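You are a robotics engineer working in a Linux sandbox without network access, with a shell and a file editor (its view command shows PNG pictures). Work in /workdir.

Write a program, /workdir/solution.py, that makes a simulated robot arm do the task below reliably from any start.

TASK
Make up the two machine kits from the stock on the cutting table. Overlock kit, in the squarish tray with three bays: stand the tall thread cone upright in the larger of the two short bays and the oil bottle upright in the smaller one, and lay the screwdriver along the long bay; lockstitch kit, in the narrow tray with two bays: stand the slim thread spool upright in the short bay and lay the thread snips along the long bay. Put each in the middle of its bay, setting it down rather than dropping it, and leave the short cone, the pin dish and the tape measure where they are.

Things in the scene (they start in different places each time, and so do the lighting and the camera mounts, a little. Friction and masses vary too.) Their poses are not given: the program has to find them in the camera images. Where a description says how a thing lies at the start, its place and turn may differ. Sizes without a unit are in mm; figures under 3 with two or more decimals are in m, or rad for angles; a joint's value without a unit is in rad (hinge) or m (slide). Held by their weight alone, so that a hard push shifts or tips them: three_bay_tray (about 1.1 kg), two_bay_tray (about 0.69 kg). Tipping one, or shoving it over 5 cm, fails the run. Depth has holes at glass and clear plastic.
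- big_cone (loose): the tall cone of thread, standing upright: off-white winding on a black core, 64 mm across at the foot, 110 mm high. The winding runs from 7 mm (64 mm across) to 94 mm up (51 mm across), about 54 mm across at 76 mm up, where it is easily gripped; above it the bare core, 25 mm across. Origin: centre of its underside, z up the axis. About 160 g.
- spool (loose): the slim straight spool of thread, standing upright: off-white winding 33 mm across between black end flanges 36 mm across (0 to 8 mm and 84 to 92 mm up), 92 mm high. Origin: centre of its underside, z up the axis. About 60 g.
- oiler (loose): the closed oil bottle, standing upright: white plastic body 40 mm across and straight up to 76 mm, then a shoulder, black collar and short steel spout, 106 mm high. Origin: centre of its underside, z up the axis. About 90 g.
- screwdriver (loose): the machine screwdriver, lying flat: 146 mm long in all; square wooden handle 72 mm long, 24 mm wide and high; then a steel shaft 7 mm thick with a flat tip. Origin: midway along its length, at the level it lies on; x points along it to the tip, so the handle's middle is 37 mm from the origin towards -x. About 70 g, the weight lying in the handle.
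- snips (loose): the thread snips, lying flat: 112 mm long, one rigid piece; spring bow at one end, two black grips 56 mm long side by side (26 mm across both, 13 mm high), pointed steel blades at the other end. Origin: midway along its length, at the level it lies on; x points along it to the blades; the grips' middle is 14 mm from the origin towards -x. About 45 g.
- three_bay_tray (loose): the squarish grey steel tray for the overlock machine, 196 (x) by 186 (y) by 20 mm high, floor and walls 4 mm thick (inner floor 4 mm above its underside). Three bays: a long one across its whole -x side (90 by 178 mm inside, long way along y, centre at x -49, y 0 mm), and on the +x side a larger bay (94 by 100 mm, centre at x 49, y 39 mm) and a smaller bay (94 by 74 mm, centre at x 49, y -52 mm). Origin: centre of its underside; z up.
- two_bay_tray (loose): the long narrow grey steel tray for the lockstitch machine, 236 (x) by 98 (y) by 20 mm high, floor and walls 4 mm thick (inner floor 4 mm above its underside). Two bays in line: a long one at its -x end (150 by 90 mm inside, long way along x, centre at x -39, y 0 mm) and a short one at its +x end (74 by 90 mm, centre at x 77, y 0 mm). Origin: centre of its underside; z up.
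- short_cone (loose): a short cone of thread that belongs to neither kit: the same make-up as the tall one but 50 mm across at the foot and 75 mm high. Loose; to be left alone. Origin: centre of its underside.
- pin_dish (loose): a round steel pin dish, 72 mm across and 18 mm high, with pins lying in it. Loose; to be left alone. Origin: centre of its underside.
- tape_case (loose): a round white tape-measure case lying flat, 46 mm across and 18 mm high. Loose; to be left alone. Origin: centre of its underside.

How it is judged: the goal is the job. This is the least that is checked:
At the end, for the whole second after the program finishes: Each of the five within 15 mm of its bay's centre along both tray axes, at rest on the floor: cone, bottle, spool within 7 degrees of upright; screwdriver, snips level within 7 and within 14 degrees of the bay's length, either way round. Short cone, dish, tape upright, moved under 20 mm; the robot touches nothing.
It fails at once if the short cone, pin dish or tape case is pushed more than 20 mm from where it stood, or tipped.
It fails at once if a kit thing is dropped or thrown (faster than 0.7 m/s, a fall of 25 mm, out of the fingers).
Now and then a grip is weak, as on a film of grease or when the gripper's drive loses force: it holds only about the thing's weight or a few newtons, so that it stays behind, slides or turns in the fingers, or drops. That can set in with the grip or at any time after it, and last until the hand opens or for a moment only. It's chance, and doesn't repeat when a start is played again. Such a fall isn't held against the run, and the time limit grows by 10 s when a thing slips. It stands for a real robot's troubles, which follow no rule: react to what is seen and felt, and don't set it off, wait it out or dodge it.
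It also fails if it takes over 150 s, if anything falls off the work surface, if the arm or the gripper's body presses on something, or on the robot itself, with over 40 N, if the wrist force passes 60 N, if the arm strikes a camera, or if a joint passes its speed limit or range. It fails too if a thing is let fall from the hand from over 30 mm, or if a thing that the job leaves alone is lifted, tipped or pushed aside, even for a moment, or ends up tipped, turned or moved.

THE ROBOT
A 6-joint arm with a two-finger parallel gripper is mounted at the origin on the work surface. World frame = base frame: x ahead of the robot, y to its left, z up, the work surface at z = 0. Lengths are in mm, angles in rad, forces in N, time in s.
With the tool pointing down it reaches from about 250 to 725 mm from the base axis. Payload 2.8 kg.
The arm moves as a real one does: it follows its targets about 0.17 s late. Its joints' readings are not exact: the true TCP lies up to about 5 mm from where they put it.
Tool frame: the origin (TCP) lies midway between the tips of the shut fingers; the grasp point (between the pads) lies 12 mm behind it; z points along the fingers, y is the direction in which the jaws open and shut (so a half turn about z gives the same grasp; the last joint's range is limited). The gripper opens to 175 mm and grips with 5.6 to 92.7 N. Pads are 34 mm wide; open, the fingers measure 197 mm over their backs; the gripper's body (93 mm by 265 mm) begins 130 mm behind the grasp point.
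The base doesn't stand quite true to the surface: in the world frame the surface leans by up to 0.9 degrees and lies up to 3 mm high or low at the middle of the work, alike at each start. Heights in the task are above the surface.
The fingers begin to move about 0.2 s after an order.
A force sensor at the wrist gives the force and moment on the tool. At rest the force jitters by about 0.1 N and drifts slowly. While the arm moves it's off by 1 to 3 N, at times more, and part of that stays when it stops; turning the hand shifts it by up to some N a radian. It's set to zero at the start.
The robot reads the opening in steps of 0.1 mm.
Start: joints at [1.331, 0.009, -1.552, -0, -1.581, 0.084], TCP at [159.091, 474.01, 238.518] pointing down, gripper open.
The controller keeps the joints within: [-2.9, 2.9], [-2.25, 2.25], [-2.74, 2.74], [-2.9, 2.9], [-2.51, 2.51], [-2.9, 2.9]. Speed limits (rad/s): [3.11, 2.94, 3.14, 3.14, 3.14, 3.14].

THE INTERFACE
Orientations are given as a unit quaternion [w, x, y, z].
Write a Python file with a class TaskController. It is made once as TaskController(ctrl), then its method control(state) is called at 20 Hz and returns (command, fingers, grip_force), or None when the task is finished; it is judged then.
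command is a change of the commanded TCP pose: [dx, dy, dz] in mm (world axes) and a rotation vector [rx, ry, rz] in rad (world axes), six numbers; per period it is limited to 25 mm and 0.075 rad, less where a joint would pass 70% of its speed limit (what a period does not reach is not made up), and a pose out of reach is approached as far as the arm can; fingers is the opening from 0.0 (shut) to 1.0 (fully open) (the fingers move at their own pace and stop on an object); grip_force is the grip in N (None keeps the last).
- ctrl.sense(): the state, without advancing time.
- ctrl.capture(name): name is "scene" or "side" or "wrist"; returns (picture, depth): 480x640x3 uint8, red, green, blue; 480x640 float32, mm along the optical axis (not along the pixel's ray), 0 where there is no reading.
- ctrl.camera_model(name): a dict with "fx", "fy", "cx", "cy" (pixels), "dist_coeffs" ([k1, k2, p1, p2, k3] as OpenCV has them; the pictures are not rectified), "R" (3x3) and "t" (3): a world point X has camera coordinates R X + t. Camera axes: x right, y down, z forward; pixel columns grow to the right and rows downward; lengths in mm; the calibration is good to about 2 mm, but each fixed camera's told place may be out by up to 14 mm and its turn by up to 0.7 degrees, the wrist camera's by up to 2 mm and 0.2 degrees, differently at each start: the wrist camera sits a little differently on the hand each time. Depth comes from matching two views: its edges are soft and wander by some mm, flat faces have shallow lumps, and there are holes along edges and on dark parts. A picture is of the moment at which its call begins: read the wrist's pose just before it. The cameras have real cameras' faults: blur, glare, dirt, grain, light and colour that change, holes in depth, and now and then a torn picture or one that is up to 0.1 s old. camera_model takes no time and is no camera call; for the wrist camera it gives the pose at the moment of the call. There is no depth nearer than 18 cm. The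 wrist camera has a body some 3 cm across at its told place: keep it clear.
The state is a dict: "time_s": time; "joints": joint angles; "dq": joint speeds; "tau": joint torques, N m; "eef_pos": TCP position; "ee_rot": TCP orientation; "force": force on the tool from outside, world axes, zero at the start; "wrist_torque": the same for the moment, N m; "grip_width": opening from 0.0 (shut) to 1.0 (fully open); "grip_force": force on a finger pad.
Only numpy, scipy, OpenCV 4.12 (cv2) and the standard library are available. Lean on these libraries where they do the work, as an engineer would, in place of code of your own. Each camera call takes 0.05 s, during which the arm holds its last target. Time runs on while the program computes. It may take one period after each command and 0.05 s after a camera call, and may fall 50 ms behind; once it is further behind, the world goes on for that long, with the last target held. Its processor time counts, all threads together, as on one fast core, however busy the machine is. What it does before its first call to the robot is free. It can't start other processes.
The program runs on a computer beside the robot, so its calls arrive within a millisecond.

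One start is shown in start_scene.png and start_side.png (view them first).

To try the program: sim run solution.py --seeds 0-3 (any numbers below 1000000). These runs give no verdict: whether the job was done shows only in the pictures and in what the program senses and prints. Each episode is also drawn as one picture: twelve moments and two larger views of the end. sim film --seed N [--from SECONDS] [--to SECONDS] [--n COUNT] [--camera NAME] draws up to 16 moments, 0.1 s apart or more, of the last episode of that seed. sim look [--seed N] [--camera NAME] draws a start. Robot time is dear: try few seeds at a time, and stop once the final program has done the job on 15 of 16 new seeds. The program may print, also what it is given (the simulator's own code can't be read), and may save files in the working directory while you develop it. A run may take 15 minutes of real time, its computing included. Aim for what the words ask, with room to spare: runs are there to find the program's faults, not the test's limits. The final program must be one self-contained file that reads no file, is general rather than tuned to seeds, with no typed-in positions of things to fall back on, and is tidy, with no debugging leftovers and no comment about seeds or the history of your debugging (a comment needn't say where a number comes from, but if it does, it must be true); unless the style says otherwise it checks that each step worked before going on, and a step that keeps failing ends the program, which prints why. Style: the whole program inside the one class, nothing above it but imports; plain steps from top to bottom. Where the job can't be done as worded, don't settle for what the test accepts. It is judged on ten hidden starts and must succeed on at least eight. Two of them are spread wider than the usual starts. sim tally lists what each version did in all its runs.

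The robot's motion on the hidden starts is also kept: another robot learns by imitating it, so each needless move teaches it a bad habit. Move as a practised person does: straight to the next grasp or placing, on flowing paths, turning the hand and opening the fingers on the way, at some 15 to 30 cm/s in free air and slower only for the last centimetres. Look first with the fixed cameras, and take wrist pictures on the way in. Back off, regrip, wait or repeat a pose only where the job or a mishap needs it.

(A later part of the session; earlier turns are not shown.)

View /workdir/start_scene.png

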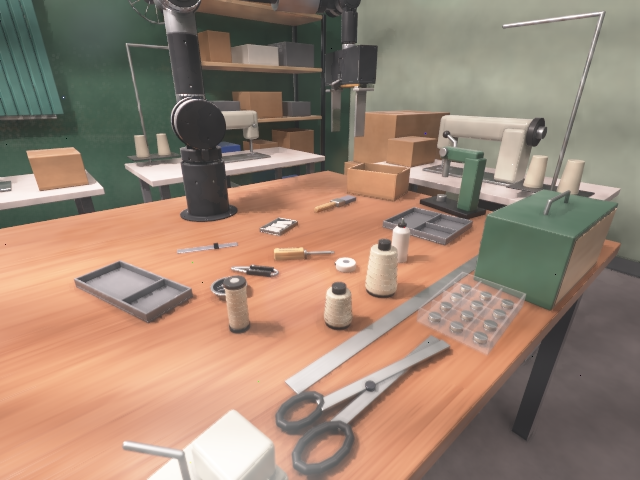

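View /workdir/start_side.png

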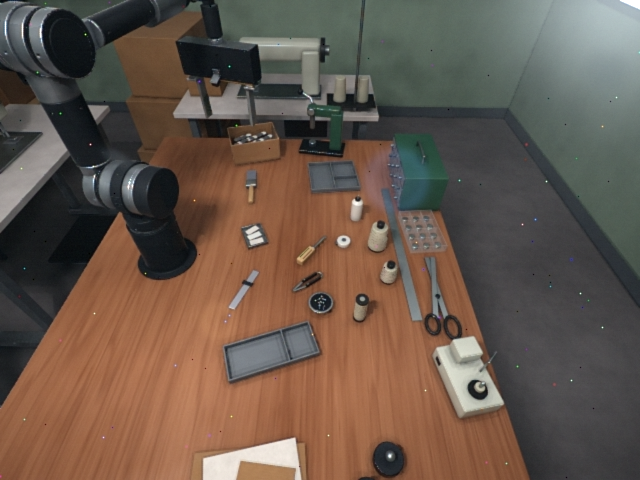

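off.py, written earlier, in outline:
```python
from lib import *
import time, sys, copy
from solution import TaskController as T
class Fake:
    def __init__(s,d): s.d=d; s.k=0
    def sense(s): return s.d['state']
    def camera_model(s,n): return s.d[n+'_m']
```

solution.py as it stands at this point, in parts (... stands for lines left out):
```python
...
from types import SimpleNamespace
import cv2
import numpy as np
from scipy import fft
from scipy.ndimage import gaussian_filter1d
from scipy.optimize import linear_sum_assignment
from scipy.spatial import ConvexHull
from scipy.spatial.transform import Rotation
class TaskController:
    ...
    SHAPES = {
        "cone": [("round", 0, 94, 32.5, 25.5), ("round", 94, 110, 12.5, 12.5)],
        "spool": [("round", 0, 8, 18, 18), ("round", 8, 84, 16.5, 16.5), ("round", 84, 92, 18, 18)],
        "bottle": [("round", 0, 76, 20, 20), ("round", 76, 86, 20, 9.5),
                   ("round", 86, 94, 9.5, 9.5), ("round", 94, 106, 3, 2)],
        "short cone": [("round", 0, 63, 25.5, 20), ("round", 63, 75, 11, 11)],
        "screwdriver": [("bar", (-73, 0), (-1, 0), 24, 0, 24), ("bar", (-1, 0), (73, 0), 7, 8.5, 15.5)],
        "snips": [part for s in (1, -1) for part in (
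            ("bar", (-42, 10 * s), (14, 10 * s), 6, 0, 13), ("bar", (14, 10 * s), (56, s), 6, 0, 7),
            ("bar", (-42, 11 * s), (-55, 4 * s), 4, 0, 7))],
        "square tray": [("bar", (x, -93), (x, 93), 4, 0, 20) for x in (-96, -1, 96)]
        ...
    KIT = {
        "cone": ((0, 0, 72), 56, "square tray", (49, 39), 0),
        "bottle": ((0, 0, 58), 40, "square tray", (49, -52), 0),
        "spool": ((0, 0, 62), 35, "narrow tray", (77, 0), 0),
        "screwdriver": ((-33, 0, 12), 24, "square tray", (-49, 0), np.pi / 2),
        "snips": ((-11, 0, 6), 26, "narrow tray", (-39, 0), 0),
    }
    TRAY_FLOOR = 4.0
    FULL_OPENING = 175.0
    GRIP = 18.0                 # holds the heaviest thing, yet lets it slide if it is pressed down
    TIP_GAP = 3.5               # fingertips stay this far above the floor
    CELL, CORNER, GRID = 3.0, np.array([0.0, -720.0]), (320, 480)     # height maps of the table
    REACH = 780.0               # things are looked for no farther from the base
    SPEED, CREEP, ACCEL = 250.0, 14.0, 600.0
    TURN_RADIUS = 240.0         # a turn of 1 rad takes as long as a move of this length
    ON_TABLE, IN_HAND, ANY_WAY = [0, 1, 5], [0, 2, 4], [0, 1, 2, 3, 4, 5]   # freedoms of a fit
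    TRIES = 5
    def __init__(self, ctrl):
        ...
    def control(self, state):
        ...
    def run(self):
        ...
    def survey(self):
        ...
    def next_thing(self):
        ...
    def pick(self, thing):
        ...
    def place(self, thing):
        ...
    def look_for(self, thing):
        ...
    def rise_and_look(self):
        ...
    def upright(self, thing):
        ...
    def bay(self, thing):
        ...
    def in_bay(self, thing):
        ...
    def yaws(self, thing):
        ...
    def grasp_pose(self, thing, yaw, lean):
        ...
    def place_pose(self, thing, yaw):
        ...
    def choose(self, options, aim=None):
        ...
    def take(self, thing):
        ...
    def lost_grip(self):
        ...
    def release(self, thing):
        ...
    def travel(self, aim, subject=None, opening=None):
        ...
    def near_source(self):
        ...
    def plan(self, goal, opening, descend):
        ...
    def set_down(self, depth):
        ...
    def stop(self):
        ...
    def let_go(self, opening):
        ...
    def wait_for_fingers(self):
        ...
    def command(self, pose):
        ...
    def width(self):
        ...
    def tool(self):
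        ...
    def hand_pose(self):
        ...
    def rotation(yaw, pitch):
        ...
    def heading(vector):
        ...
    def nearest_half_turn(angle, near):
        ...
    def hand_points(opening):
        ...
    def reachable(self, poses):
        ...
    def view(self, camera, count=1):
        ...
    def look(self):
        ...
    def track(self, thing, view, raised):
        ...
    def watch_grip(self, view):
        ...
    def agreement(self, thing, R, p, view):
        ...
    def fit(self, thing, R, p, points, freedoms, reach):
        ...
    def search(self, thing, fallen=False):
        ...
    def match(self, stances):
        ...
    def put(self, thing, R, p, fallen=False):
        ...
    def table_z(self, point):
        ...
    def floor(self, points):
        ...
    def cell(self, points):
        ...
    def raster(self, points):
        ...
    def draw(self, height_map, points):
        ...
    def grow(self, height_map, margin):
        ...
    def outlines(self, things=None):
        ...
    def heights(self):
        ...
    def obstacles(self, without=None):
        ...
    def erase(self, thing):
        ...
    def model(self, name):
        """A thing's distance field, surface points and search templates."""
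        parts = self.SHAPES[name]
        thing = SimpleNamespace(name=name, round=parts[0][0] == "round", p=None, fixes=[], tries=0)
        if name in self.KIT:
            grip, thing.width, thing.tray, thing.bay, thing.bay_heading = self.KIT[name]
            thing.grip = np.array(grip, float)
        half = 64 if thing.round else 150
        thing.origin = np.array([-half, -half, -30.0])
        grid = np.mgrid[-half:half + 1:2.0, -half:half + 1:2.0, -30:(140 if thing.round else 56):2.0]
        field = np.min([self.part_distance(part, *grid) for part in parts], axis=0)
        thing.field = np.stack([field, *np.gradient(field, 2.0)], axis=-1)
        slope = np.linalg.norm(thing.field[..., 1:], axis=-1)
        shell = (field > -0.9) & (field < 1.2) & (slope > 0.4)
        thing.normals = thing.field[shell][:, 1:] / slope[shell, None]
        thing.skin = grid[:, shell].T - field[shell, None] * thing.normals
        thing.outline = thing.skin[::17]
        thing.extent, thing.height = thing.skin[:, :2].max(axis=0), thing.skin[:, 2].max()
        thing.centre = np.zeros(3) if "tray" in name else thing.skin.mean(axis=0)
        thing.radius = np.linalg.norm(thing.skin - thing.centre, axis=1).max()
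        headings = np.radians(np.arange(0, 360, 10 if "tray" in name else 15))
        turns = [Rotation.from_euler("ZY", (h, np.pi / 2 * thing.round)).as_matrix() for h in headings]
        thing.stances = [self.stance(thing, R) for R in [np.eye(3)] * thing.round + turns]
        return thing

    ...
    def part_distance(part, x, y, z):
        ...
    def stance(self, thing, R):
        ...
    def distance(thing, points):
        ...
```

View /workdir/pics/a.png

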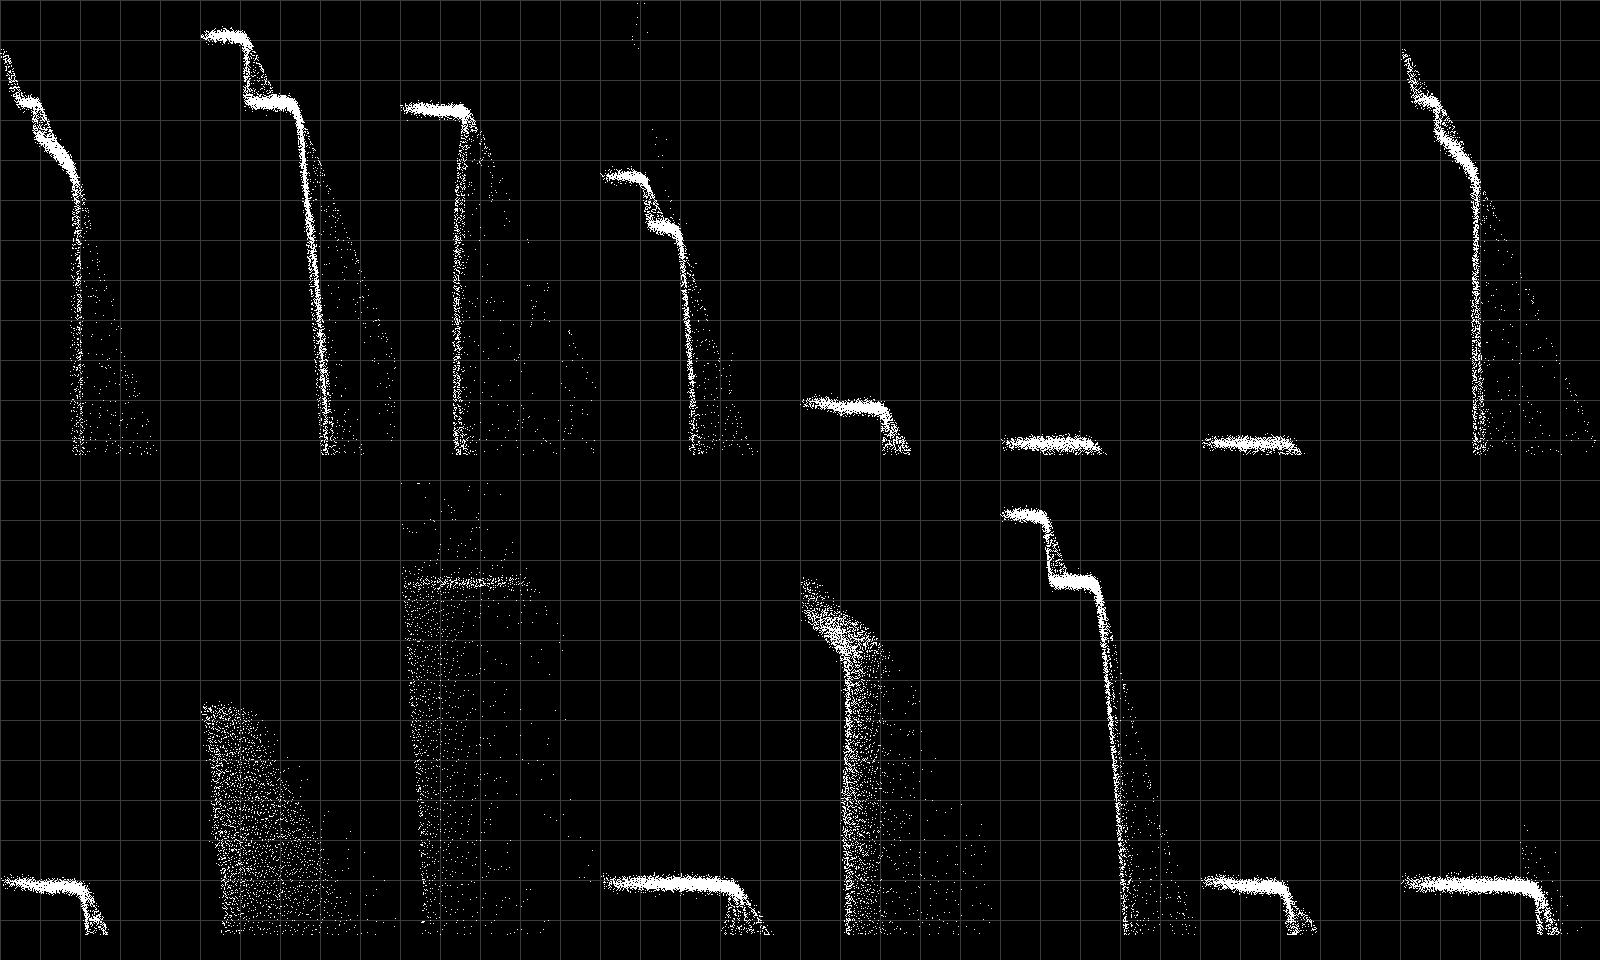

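```bash
cd /workdir; cat > t2.py <<'E'
from off import *
from scipy import fft
def match(c,stances,mode,sig):
    H=c.heights(); known=np.isfinite(H)&(c.grow(c.outlines(),6)==0)
    top=max(s.heights.max() for s in stances)+15
    H=np.where(known,np.clip(H,0,top),0).astype(np.float32)
    K,A,B=[fft.rfft2(a) for a in (known.astype(np.float32),H,H**2)]
    best=np.full(c.GRID,9.,np.float32); wh=np.zeros(c.GRID,int)
    for i,s in enumerate(stances):
        T_=cv2.GaussianBlur(s.heights,(0,0),sig) if sig else s.heights
        t2,t1,w=[fft.rfft2(a[::-1,::-1],c.GRID) for a in (T_**2,T_,s.window)]
        I=fft.irfft2
        n=I(K*w)+1; st=I(K*t1); sh=I(A*w); tt=I(K*t2); hh=I(B*w); th=I(A*t1)
        if mode==0: m=1+(hh-2*th)/(tt+.06*(T_**2).sum())
        else:
            v=tt-st*st/n; vh=hh-sh*sh/n; cv=th-st*sh/n; v0=(T_**2).sum()-T_.sum()**2/s.window.sum()
            m=1+(vh-2*cv+mode*(sh-st)**2/n*.25)/(v+.06*v0) if mode<3 else 1-cv/np.sqrt((v+.06*v0)*(vh+4*n))
        m=np.roll(m,-(len(T_)//2),(0,1)); wh[m<best]=i; best=np.minimum(best,m)
    best[np.linalg.norm(c.cells,axis=2)>780]=9
    o=[]
    for _ in range(2):
        ij=np.unravel_index(best.argmin(),c.GRID); o.append('%.2f %4d %4d %3d'%(best[ij],*c.cells[ij],wh[ij]*10)); best[np.linalg.norm(c.cells-c.cells[ij],axis=2)<40]=9
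    return ' / '.join(o)
for k in range(12):
    c=T(Fake(load(k))); c.state=c.ctrl.sense(); c.draw(c.far_map,c.view('side',3).points)
    for t in c.trays+[c.things['snips']]: print(k,t.name[:6].ljust(6),' || '.join(match(c,t.stances,*m) for m in((0,0),(1e-3,0),(3,0),(3,1))))
E
python3 t2.py
```

```text
0 square 0.46  501  408 340 / 0.62  648 -402 100 || 0.65  501  408 340 / 0.94  582 -315 100 || 0.44  501  408 340 / 0.58   84 -708   0 || 0.41  501  411 340 / 0.55   84 -708   0
0 narrow 0.32  615 -357  10 / 0.54  540 -372 190 || 0.36  615 -357  10 / 0.84  540 -372 190 || 0.24  615 -357  10 / 0.45  390 -675 180 || 0.23  615 -357  10 / 0.47    0 -672 180
0 snips  0.34  402  159 180 / 0.51  279   66 140 || 0.48  402  159 180 / 0.76  675  162  50 || 0.32  666   90  60 / 0.35  573   69  60 || 0.27  666   87  60 / 0.28  573   66  60
1 square 0.37  417 -318  20 / 0.61  507 -288 200 || 0.50  417 -318  20 / 0.97   90 -351  90 || 0.33  417 -318  20 / 0.55    9  714 270 || 0.31  417 -318  20 / 0.61  507 -288 200
1 narrow 0.54  453 -282 290 / 0.58  363 -309 290 || 0.85  453 -282 290 / 0.93  363 -309 290 || 0.30    0 -678 180 / 0.34   42 -678   0 || 0.33    0 -678 180 / 0.36   42 -678   0
1 snips  0.32  399  198 180 / 0.52  768  105 180 || 0.40  399  198 180 / 0.75  339 -609  20 || 0.34  540  210  60 / 0.34  534  -90 120 || 0.25  534  -90 120 / 0.28  630   75  50
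2 square 0.66  540 -348  70 / 0.66  480  345 340 || 0.92  477  348 340 / 0.97   99 -615   0 || 0.60    0  714 270 / 0.60  216 -708   0 || 0.56  213 -708   0 / 0.57  480  348 340
2 narrow 0.44  531 -294 340 / 0.59  459 -270 160 || 0.54  531 -294 340 / 0.93  459 -270 160 || 0.29    0 -678 180 / 0.31   42 -678   0 || 0.32    9 -678 180 / 0.32  531 -294 340
2 snips  0.35  465  165 100 / 0.54  780    0  60 || 0.48  465  165 100 / 0.81  780    0  60 || 0.32  567  -18  60 / 0.34  606  108  60 || 0.24  567  -18  60 / 0.26  606  108  60
3 square 0.55  360 -336   0 / 0.66  360 -294   0 || 0.74  360 -336   0 / 0.96   96 -228 180 || 0.45  360 -336   0 / 0.61  195 -696  90 || 0.43  360 -336   0 / 0.56  195 -699  90
3 narrow 0.62  363 -594 190 / 0.68  591  366 350 || 0.93   45 -507  90 / 0.93  591  372 350 || 0.47   42  681  90 / 0.48   30 -675 180 || 0.50   45 -675   0 / 0.50    0 -675 180
3 snips  0.22  474   30  50 / 0.48  771  117 180 || 0.31  474   30  50 / 0.78  771  117 180 || 0.31  474   30  50 / 0.32  567  -42  60 || 0.24  567  -42  60 / 0.27  624  255  60
4 square 0.56  417  318 340 / 0.65  486 -450  80 || 0.79  417  321 340 / 0.96   96 -291 180 || 0.52  417  321 340 / 0.62  186  699 180 || 0.49  417  321 340 / 0.57  186  699 180
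4 narrow 0.47  471 -396 350 / 0.63  396 -384 170 || 0.61  471 -396 350 / 0.90   45  492  90 || 0.37  471 -396 350 / 0.53    0 -678 180 || 0.36  471 -396 350 / 0.56  396 -381 170
4 snips  0.53  468   99   0 / 0.54  756   51  60 || 0.65  468   99   0 / 0.80  756   27 180 || 0.33  669  102  60 / 0.36  531  -69  10 || 0.27  669   99  60 / 0.29  528  -69  10
5 square 0.34  510 -315 350 / 0.62  417 -300 350 || 0.49  510 -315 350 / 0.96   96 -480 180 || 0.33  510 -315 350 / 0.61    9  717 270 || 0.32  510 -315 350 / 0.60  189  636  20
5 narrow 0.48  576  330 340 / 0.54  561 -300 260 || 0.75  576  333 340 / 0.85  561 -300 260 || 0.32    0 -675   0 / 0.35   42 -675   0 || 0.32    0 -675 180 / 0.36   42 -675   0
5 snips  0.36  468  228 120 / 0.49  759   90  60 || 0.54  468  228 120 / 0.74  762   90  60 || 0.32  624  -75  50 / 0.34  705  -24  40 || 0.25  624  -75  50 / 0.27  705  -24  40
6 square 0.49  513  342  10 / 0.66  498  420 190 || 0.69  513  345  10 / 0.99  195  -75 340 || 0.46  513  345  10 / 0.49    9  714 270 || 0.43  513  345  10 / 0.53    9  714 270
6 narrow 0.63  354 -612 190 / 0.63  552  375 280 || 0.94  555  378 280 / 0.95  417 -279 350 || 0.23  129 -675   0 / 0.25   39 -675 180 || 0.26  129 -675 180 / 0.27   36 -678 180
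6 snips  0.21  507  -57 190 / 0.50  768  -21 180 || 0.30  507  -57 190 / 0.74  768  -21 180 || 0.30  507  -57 190 / 0.33  639   57  60 || 0.25  642   54  60 / 0.30  552  165  40
7 square 0.29  408 -282 350 / 0.60  315 -264 350 || 0.37  408 -282 350 / 0.94  315 -264 350 || 0.26  408 -282 350 / 0.60  315 -264 350 || 0.26  408 -282 350 / 0.59  195 -708   0
7 narrow 0.53  366 -249 260 / 0.54  459 -267 260 || 0.83  366 -249 260 / 0.84  411  357  10 || 0.34  390 -675   0 / 0.38    0 -678   0 || 0.36  390 -675   0 / 0.42    0 -678   0
7 snips  0.30  534  111  90 / 0.55  273  -87 170 || 0.45  534  111  90 / 0.75  765  -51 180 || 0.34  525  273  60 / 0.34  624   66  70 || 0.27  624   66  70 / 0.28  525  273  60
8 square 0.63  543  372 350 / 0.69  537 -264  80 || 0.94  543  372 350 / 0.96   96 -615 180 || 0.57    9  717 270 / 0.57    0 -708   0 || 0.54  213 -708   0 / 0.59  543  372 350
8 narrow 0.52  519 -213 350 / 0.62  444 -204 170 || 0.68  519 -213 350 / 0.96   12 -651   0 || 0.41  519 -213 350 / 0.48   42  681  90 || 0.38  519 -213 350 / 0.51   42  681  90
8 snips  0.37  474   90  30 / 0.55  279   69 140 || 0.57  474   90  30 / 0.81  336  513 180 || 0.37  651  180  50 / 0.37  501  204   0 || 0.29  600   48  70 / 0.31  651  180  50
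9 square 0.43  525  342 340 / 0.63  552  414 160 || 0.63  525  345 340 / 0.96   90 -213  90 || 0.42  525  345 340 / 0.60    0  714   0 || 0.39  525  345 340 / 0.59  192  633  20
9 narrow 0.55  579  348 250 / 0.60  489  381  70 || 0.86  417 -246 350 / 0.89  579  348 250 || 0.28  390 -675   0 / 0.30   78 -678   0 || 0.31  390 -675   0 / 0.35   78 -678   0
9 snips  0.32  561  111 200 / 0.52  774  -90  70 || 0.47  561  111 200 / 0.80  282  -96 170 || 0.34  696  -24  60 / 0.34  447  102  50 || 0.25  696  -27  60 / 0.30  447  102  50
10 square 0.34  585 -363  10 / 0.60  675 -345 190 || 0.47  585 -363  10 / 0.94  675 -345 190 || 0.31  585 -363  10 / 0.59  180  642  20 || 0.29  585 -360  10 / 0.56  183  645  20
10 narrow 0.53  531 -348 100 / 0.54  624 -327 280 || 0.81  435  279  20 / 0.83  531 -348 100 || 0.45  390 -675   0 / 0.51  435  279  20 || 0.48  435  279  20 / 0.49  390 -675   0
10 snips  0.50  252 -594 190 / 0.52  492  114 130 || 0.79   48  465  80 / 0.79  354 -624  70 || 0.33  567   66  50 / 0.39  714   51  40 || 0.27  567   66  50 / 0.31  714   51  40
11 square 0.63  411  426 350 / 0.65  486 -435 100 || 0.89  411  429 350 / 0.95   96  249 180 || 0.58  411  429 350 / 0.63    0 -627 270 || 0.54  411  429 350 / 0.58  183 -708   0
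11 narrow 0.57  453 -396  10 / 0.65  462  441 260 || 0.77  453 -396  10 / 0.91   45  408  90 || 0.45  453 -396  10 / 0.48  390 -675   0 || 0.42  453 -396  10 / 0.52    0 -678 180
11 snips  0.38  528  -51 210 / 0.51  765  -12  60 || 0.59  528  -51 210 / 0.74  765  -12  60 || 0.35  657  249  60 / 0.38  672  204 200 || 0.26  657  249  60 / 0.30  675 -153  50
```

```bash
cd /workdir; sed -i 's/10 if "tray" in name else 15/4 if "tray" in name else 15/' solution.py
python3 - <<'E'
s=open('t2.py').read()
s=s.replace("    for t in c.trays+[c.things['snips']]: print(k,t.name[:6].ljust(6),' || '.join(match(c,t.stances,*m) for m in((0,0),(1e-3,0),(3,0),(3,1))))",
"""    for t in c.trays+[c.things['snips']]:
        print(k,t.name[:6].ljust(6),' || '.join(match(c,t.stances,*m) for m in((0,0),(.5,0),(.5,.9),(.5,1.4))))
        c.search(t)""")
open('t2.py','w').write(s)
E
python3 t2.py
```

```text
0 square 0.46  501  408 850 / 0.62  648 -402 250 || 0.66  501  408 850 / 0.95  582 -315 700 || 0.70  501  408 850 / 1.04   90 -312 230 || 0.87  501  411 850 / 1.07  138 -615   0
0 narrow 0.33  615 -360  20 / 0.57  540 -369 470 || 0.41  615 -357  20 / 0.87  540 -369 470 || 0.49  615 -357  20 / 0.97  456  465 630 || 0.78  615 -357  20 / 0.94   69 -660 450
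0 snips  0.34  402  159 180 / 0.48  525 -375  70 || 0.48  402  159 180 / 0.73  579  480 230 || 0.52  402  159 180 / 0.73  507 -369 180 || 0.68  402  159 180 / 0.70  516 -372 170
1 square 0.32  417 -318  40 / 0.60  507 -291 490 || 0.42  417 -318  40 / 0.96  507 -291 490 || 0.47  417 -318  40 / 1.03   87 -606 670 || 0.71  417 -318  40 / 1.07   87 -606 670
1 narrow 0.50  585  387 890 / 0.63  357 -603 480 || 0.77  585  390 890 / 0.95   69 -648 890 || 0.86  585  390 890 / 0.95   69 -648 890 || 0.78  141 -660   0 / 0.88  183 -660 450
1 snips  0.32  399  198 180 / 0.45  429 -270  70 || 0.41  399  198 180 / 0.66  525  444   0 || 0.44  399  198 180 / 0.68  492 -255  70 || 0.58  399  198 180 / 0.65  489 -252  70
2 square 0.47  480  345 860 / 0.61  522 -243 630 || 0.72  480  345 860 / 0.97  522 -243 630 || 0.77  480  348 860 / 1.04   99 -615   0 || 0.98  480  348 860 / 1.07   99 -615   0
2 narrow 0.39  531 -297 860 / 0.59  459 -270 400 || 0.51  531 -294 860 / 0.93  459 -270 400 || 0.57  531 -294 860 / 1.01  429  381 630 || 0.83  531 -294 860 / 0.95  123 -660   0
2 snips  0.35  465  165 100 / 0.48  591 -300 170 || 0.49  465  165 100 / 0.75  474 -228 230 || 0.48  465  165 100 / 0.73  594 -351 120 || 0.57  465  165 100 / 0.66  627 -330  40
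3 square 0.34  360 -339  10 / 0.65  354 -261 460 || 0.41  360 -336  10 / 0.98   87 -603 670 || 0.48  360 -336  10 / 1.00   87 -603 670 || 0.76  360 -336  10 / 1.03   87 -603 670
3 narrow 0.52  588  366 870 / 0.62  351 -597 480 || 0.82  591  369 870 / 0.90  210 -645 460 || 0.90  591  369 870 / 0.93  210 -645 460 || 0.74  366 -660 450 / 0.75  408 -660   0
3 snips  0.22  474   30  50 / 0.47  432 -306  60 || 0.31  474   30  50 / 0.75  585  342   0 || 0.35  474   30  50 / 0.73  771  117 180 || 0.53  474   30  50 / 0.68  273 -288 170
4 square 0.46  417  318 860 / 0.61  483 -450 190 || 0.70  417  321 860 / 0.97  483 -447 190 || 0.74  417  321 860 / 1.04   90 -558 230 || 0.96  417  321 860 / 1.09   87 -456 680
4 narrow 0.32  471 -399 870 / 0.55  396 -381 420 || 0.40  471 -396 870 / 0.85  396 -381 420 || 0.48  471 -396 870 / 0.97  357  324 630 || 0.77  471 -396 870 / 1.04  447  300 630
4 snips  0.46  486 -390 170 / 0.46  384 -381  50 || 0.68  468   99   0 / 0.75  540 -456 110 || 0.71  537 -453 120 / 0.75  567 -411 180 || 0.66  537 -450 120 / 0.71  567 -411 180
5 square 0.29  510 -315 880 / 0.60  417 -303 880 || 0.40  510 -315 880 / 0.93  417 -303 880 || 0.45  510 -315 880 / 1.03   87 -594 670 || 0.69  510 -315 880 / 1.07   96 -615 450
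5 narrow 0.48  576  330 850 / 0.60  342 -606 490 || 0.77  576  333 850 / 0.88  402 -636 420 || 0.84  576  333 850 / 0.87  402 -636 420 || 0.76  366 -660   0 / 0.76  414 -660   0
5 snips  0.36  468  228 120 / 0.49  576 -258 110 || 0.54  468  228 120 / 0.70  477  399 160 || 0.50  468  228 120 / 0.69  759   93  60 || 0.52  468  228 120 / 0.63  759   90  60
6 square 0.46  513  342  30 / 0.64  495  417 480 || 0.69  513  345  30 / 0.99  495  417 480 || 0.72  513  345  30 / 1.06  171 -141 790 || 0.91  513  345  30 / 1.11  171 -141 790
6 narrow 0.33  417 -282 890 / 0.55  339 -276 440 || 0.44  417 -282 890 / 0.87  339 -276 440 || 0.53  417 -282 890 / 0.98  354 -612 470 || 0.84  417 -282 890 / 1.04  354 -615 470
6 snips  0.21  507  -57 190 / 0.45  393 -306 120 || 0.30  507  -57 190 / 0.71  534  447  10 || 0.37  507  -57 190 / 0.69  498 -252 100 || 0.57  507  -57 190 / 0.64  498 -252 100
7 square 0.34  408 -282 870 / 0.60  423 -207 420 || 0.46  408 -282 870 / 0.97  315 -264 870 || 0.53  408 -282 870 / 1.03   93 -603   0 || 0.79  408 -279 870 / 1.06   93 -603   0
7 narrow 0.50  411  354  30 / 0.64  483  369 480 || 0.76  411  354  30 / 0.99  402 -225 420 || 0.83  411  357  30 / 1.00   33 -657 450 || 0.87  108 -660 450 / 0.97   30 -660   0
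7 snips  0.30  534  111  90 / 0.47  465 -255 140 || 0.45  534  111  90 / 0.77  765  -51 180 || 0.44  534  111  90 / 0.72  765  -57  60 || 0.52  537  108  90 / 0.67  765  -57  60
8 square 0.49  543  369 890 / 0.66  540 -264 210 || 0.75  543  369 890 / 1.01   96 -615   0 || 0.82  543  369 890 / 1.02   96 -615   0 || 1.05  543  369 890 / 1.05   96 -615   0
8 narrow 0.37  519 -213 880 / 0.55  441 -204 430 || 0.46  519 -213 880 / 0.86  441 -204 430 || 0.55  519 -213 880 / 0.99  399 -648 440 || 0.86  519 -213 880 / 1.03    0 -648 450
8 snips  0.37  474   90  30 / 0.47  426 -216  60 || 0.57  474   90  30 / 0.68  486  288 120 || 0.59  474   90  30 / 0.69  432 -231 220 || 0.63  432 -231 220 / 0.67  591 -255 130
9 square 0.43  525  342 850 / 0.63  552  414 400 || 0.65  525  345 850 / 1.01   96 -546   0 || 0.68  525  345 850 / 1.03   96 -546   0 || 0.86  525  345 850 / 1.07   96 -615   0
9 narrow 0.37  417 -246 860 / 0.55  342 -228 410 || 0.45  417 -246 860 / 0.86  342 -225 410 || 0.52  417 -246 860 / 0.99  486  399 620 || 0.78  417 -246 860 / 1.02   18 -660 450
9 snips  0.32  561  111 200 / 0.45  513 -258 170 || 0.47  561  111 200 / 0.65  498  264 230 || 0.48  561  111 200 / 0.65  513 -276 180 || 0.57  513 -276 180 / 0.59  564  108 200
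10 square 0.29  585 -363  30 / 0.57  675 -342 480 || 0.39  585 -363  30 / 0.89  675 -342 480 || 0.46  585 -363  30 / 1.04  675 -342 480 || 0.73  585 -360  30 / 1.09   84 -561 680
10 narrow 0.47  435  276  40 / 0.60  360  255 490 || 0.67  435  279  40 / 0.98  345 -612 510 || 0.74  435  279  40 / 0.98  345 -612 510 || 0.87   36 -660 450 / 0.88   81 -660   0
10 snips  0.46  522 -417  70 / 0.48  657 -417 130 || 0.74  438  237 130 / 0.77  516 -285  10 || 0.76  636 -432 140 / 0.76   51  462  80 || 0.71   51  462  80 / 0.72  114  228  70
11 square 0.54  411  426 870 / 0.57  489 -435 260 || 0.79  411  429 870 / 0.91  489 -435 260 || 0.87  411  429 870 / 1.03   93 -561   0 || 1.08   93 -561   0 / 1.08   96 -249 450
11 narrow 0.35  453 -396  30 / 0.57  375 -414 480 || 0.46  453 -396  30 / 0.91  375 -414 480 || 0.55  453 -396  30 / 1.00  342  402 640 || 0.86  453 -396  30 / 1.03    6 -660 450
11 snips  0.38  528  -51 210 / 0.45  465 -399  70 || 0.59  528  -51 210 / 0.75  765  -12  60 || 0.64  528  -51 210 / 0.69  765  -12  60 || 0.65  765  -12  60 / 0.75  525 -354 220
```

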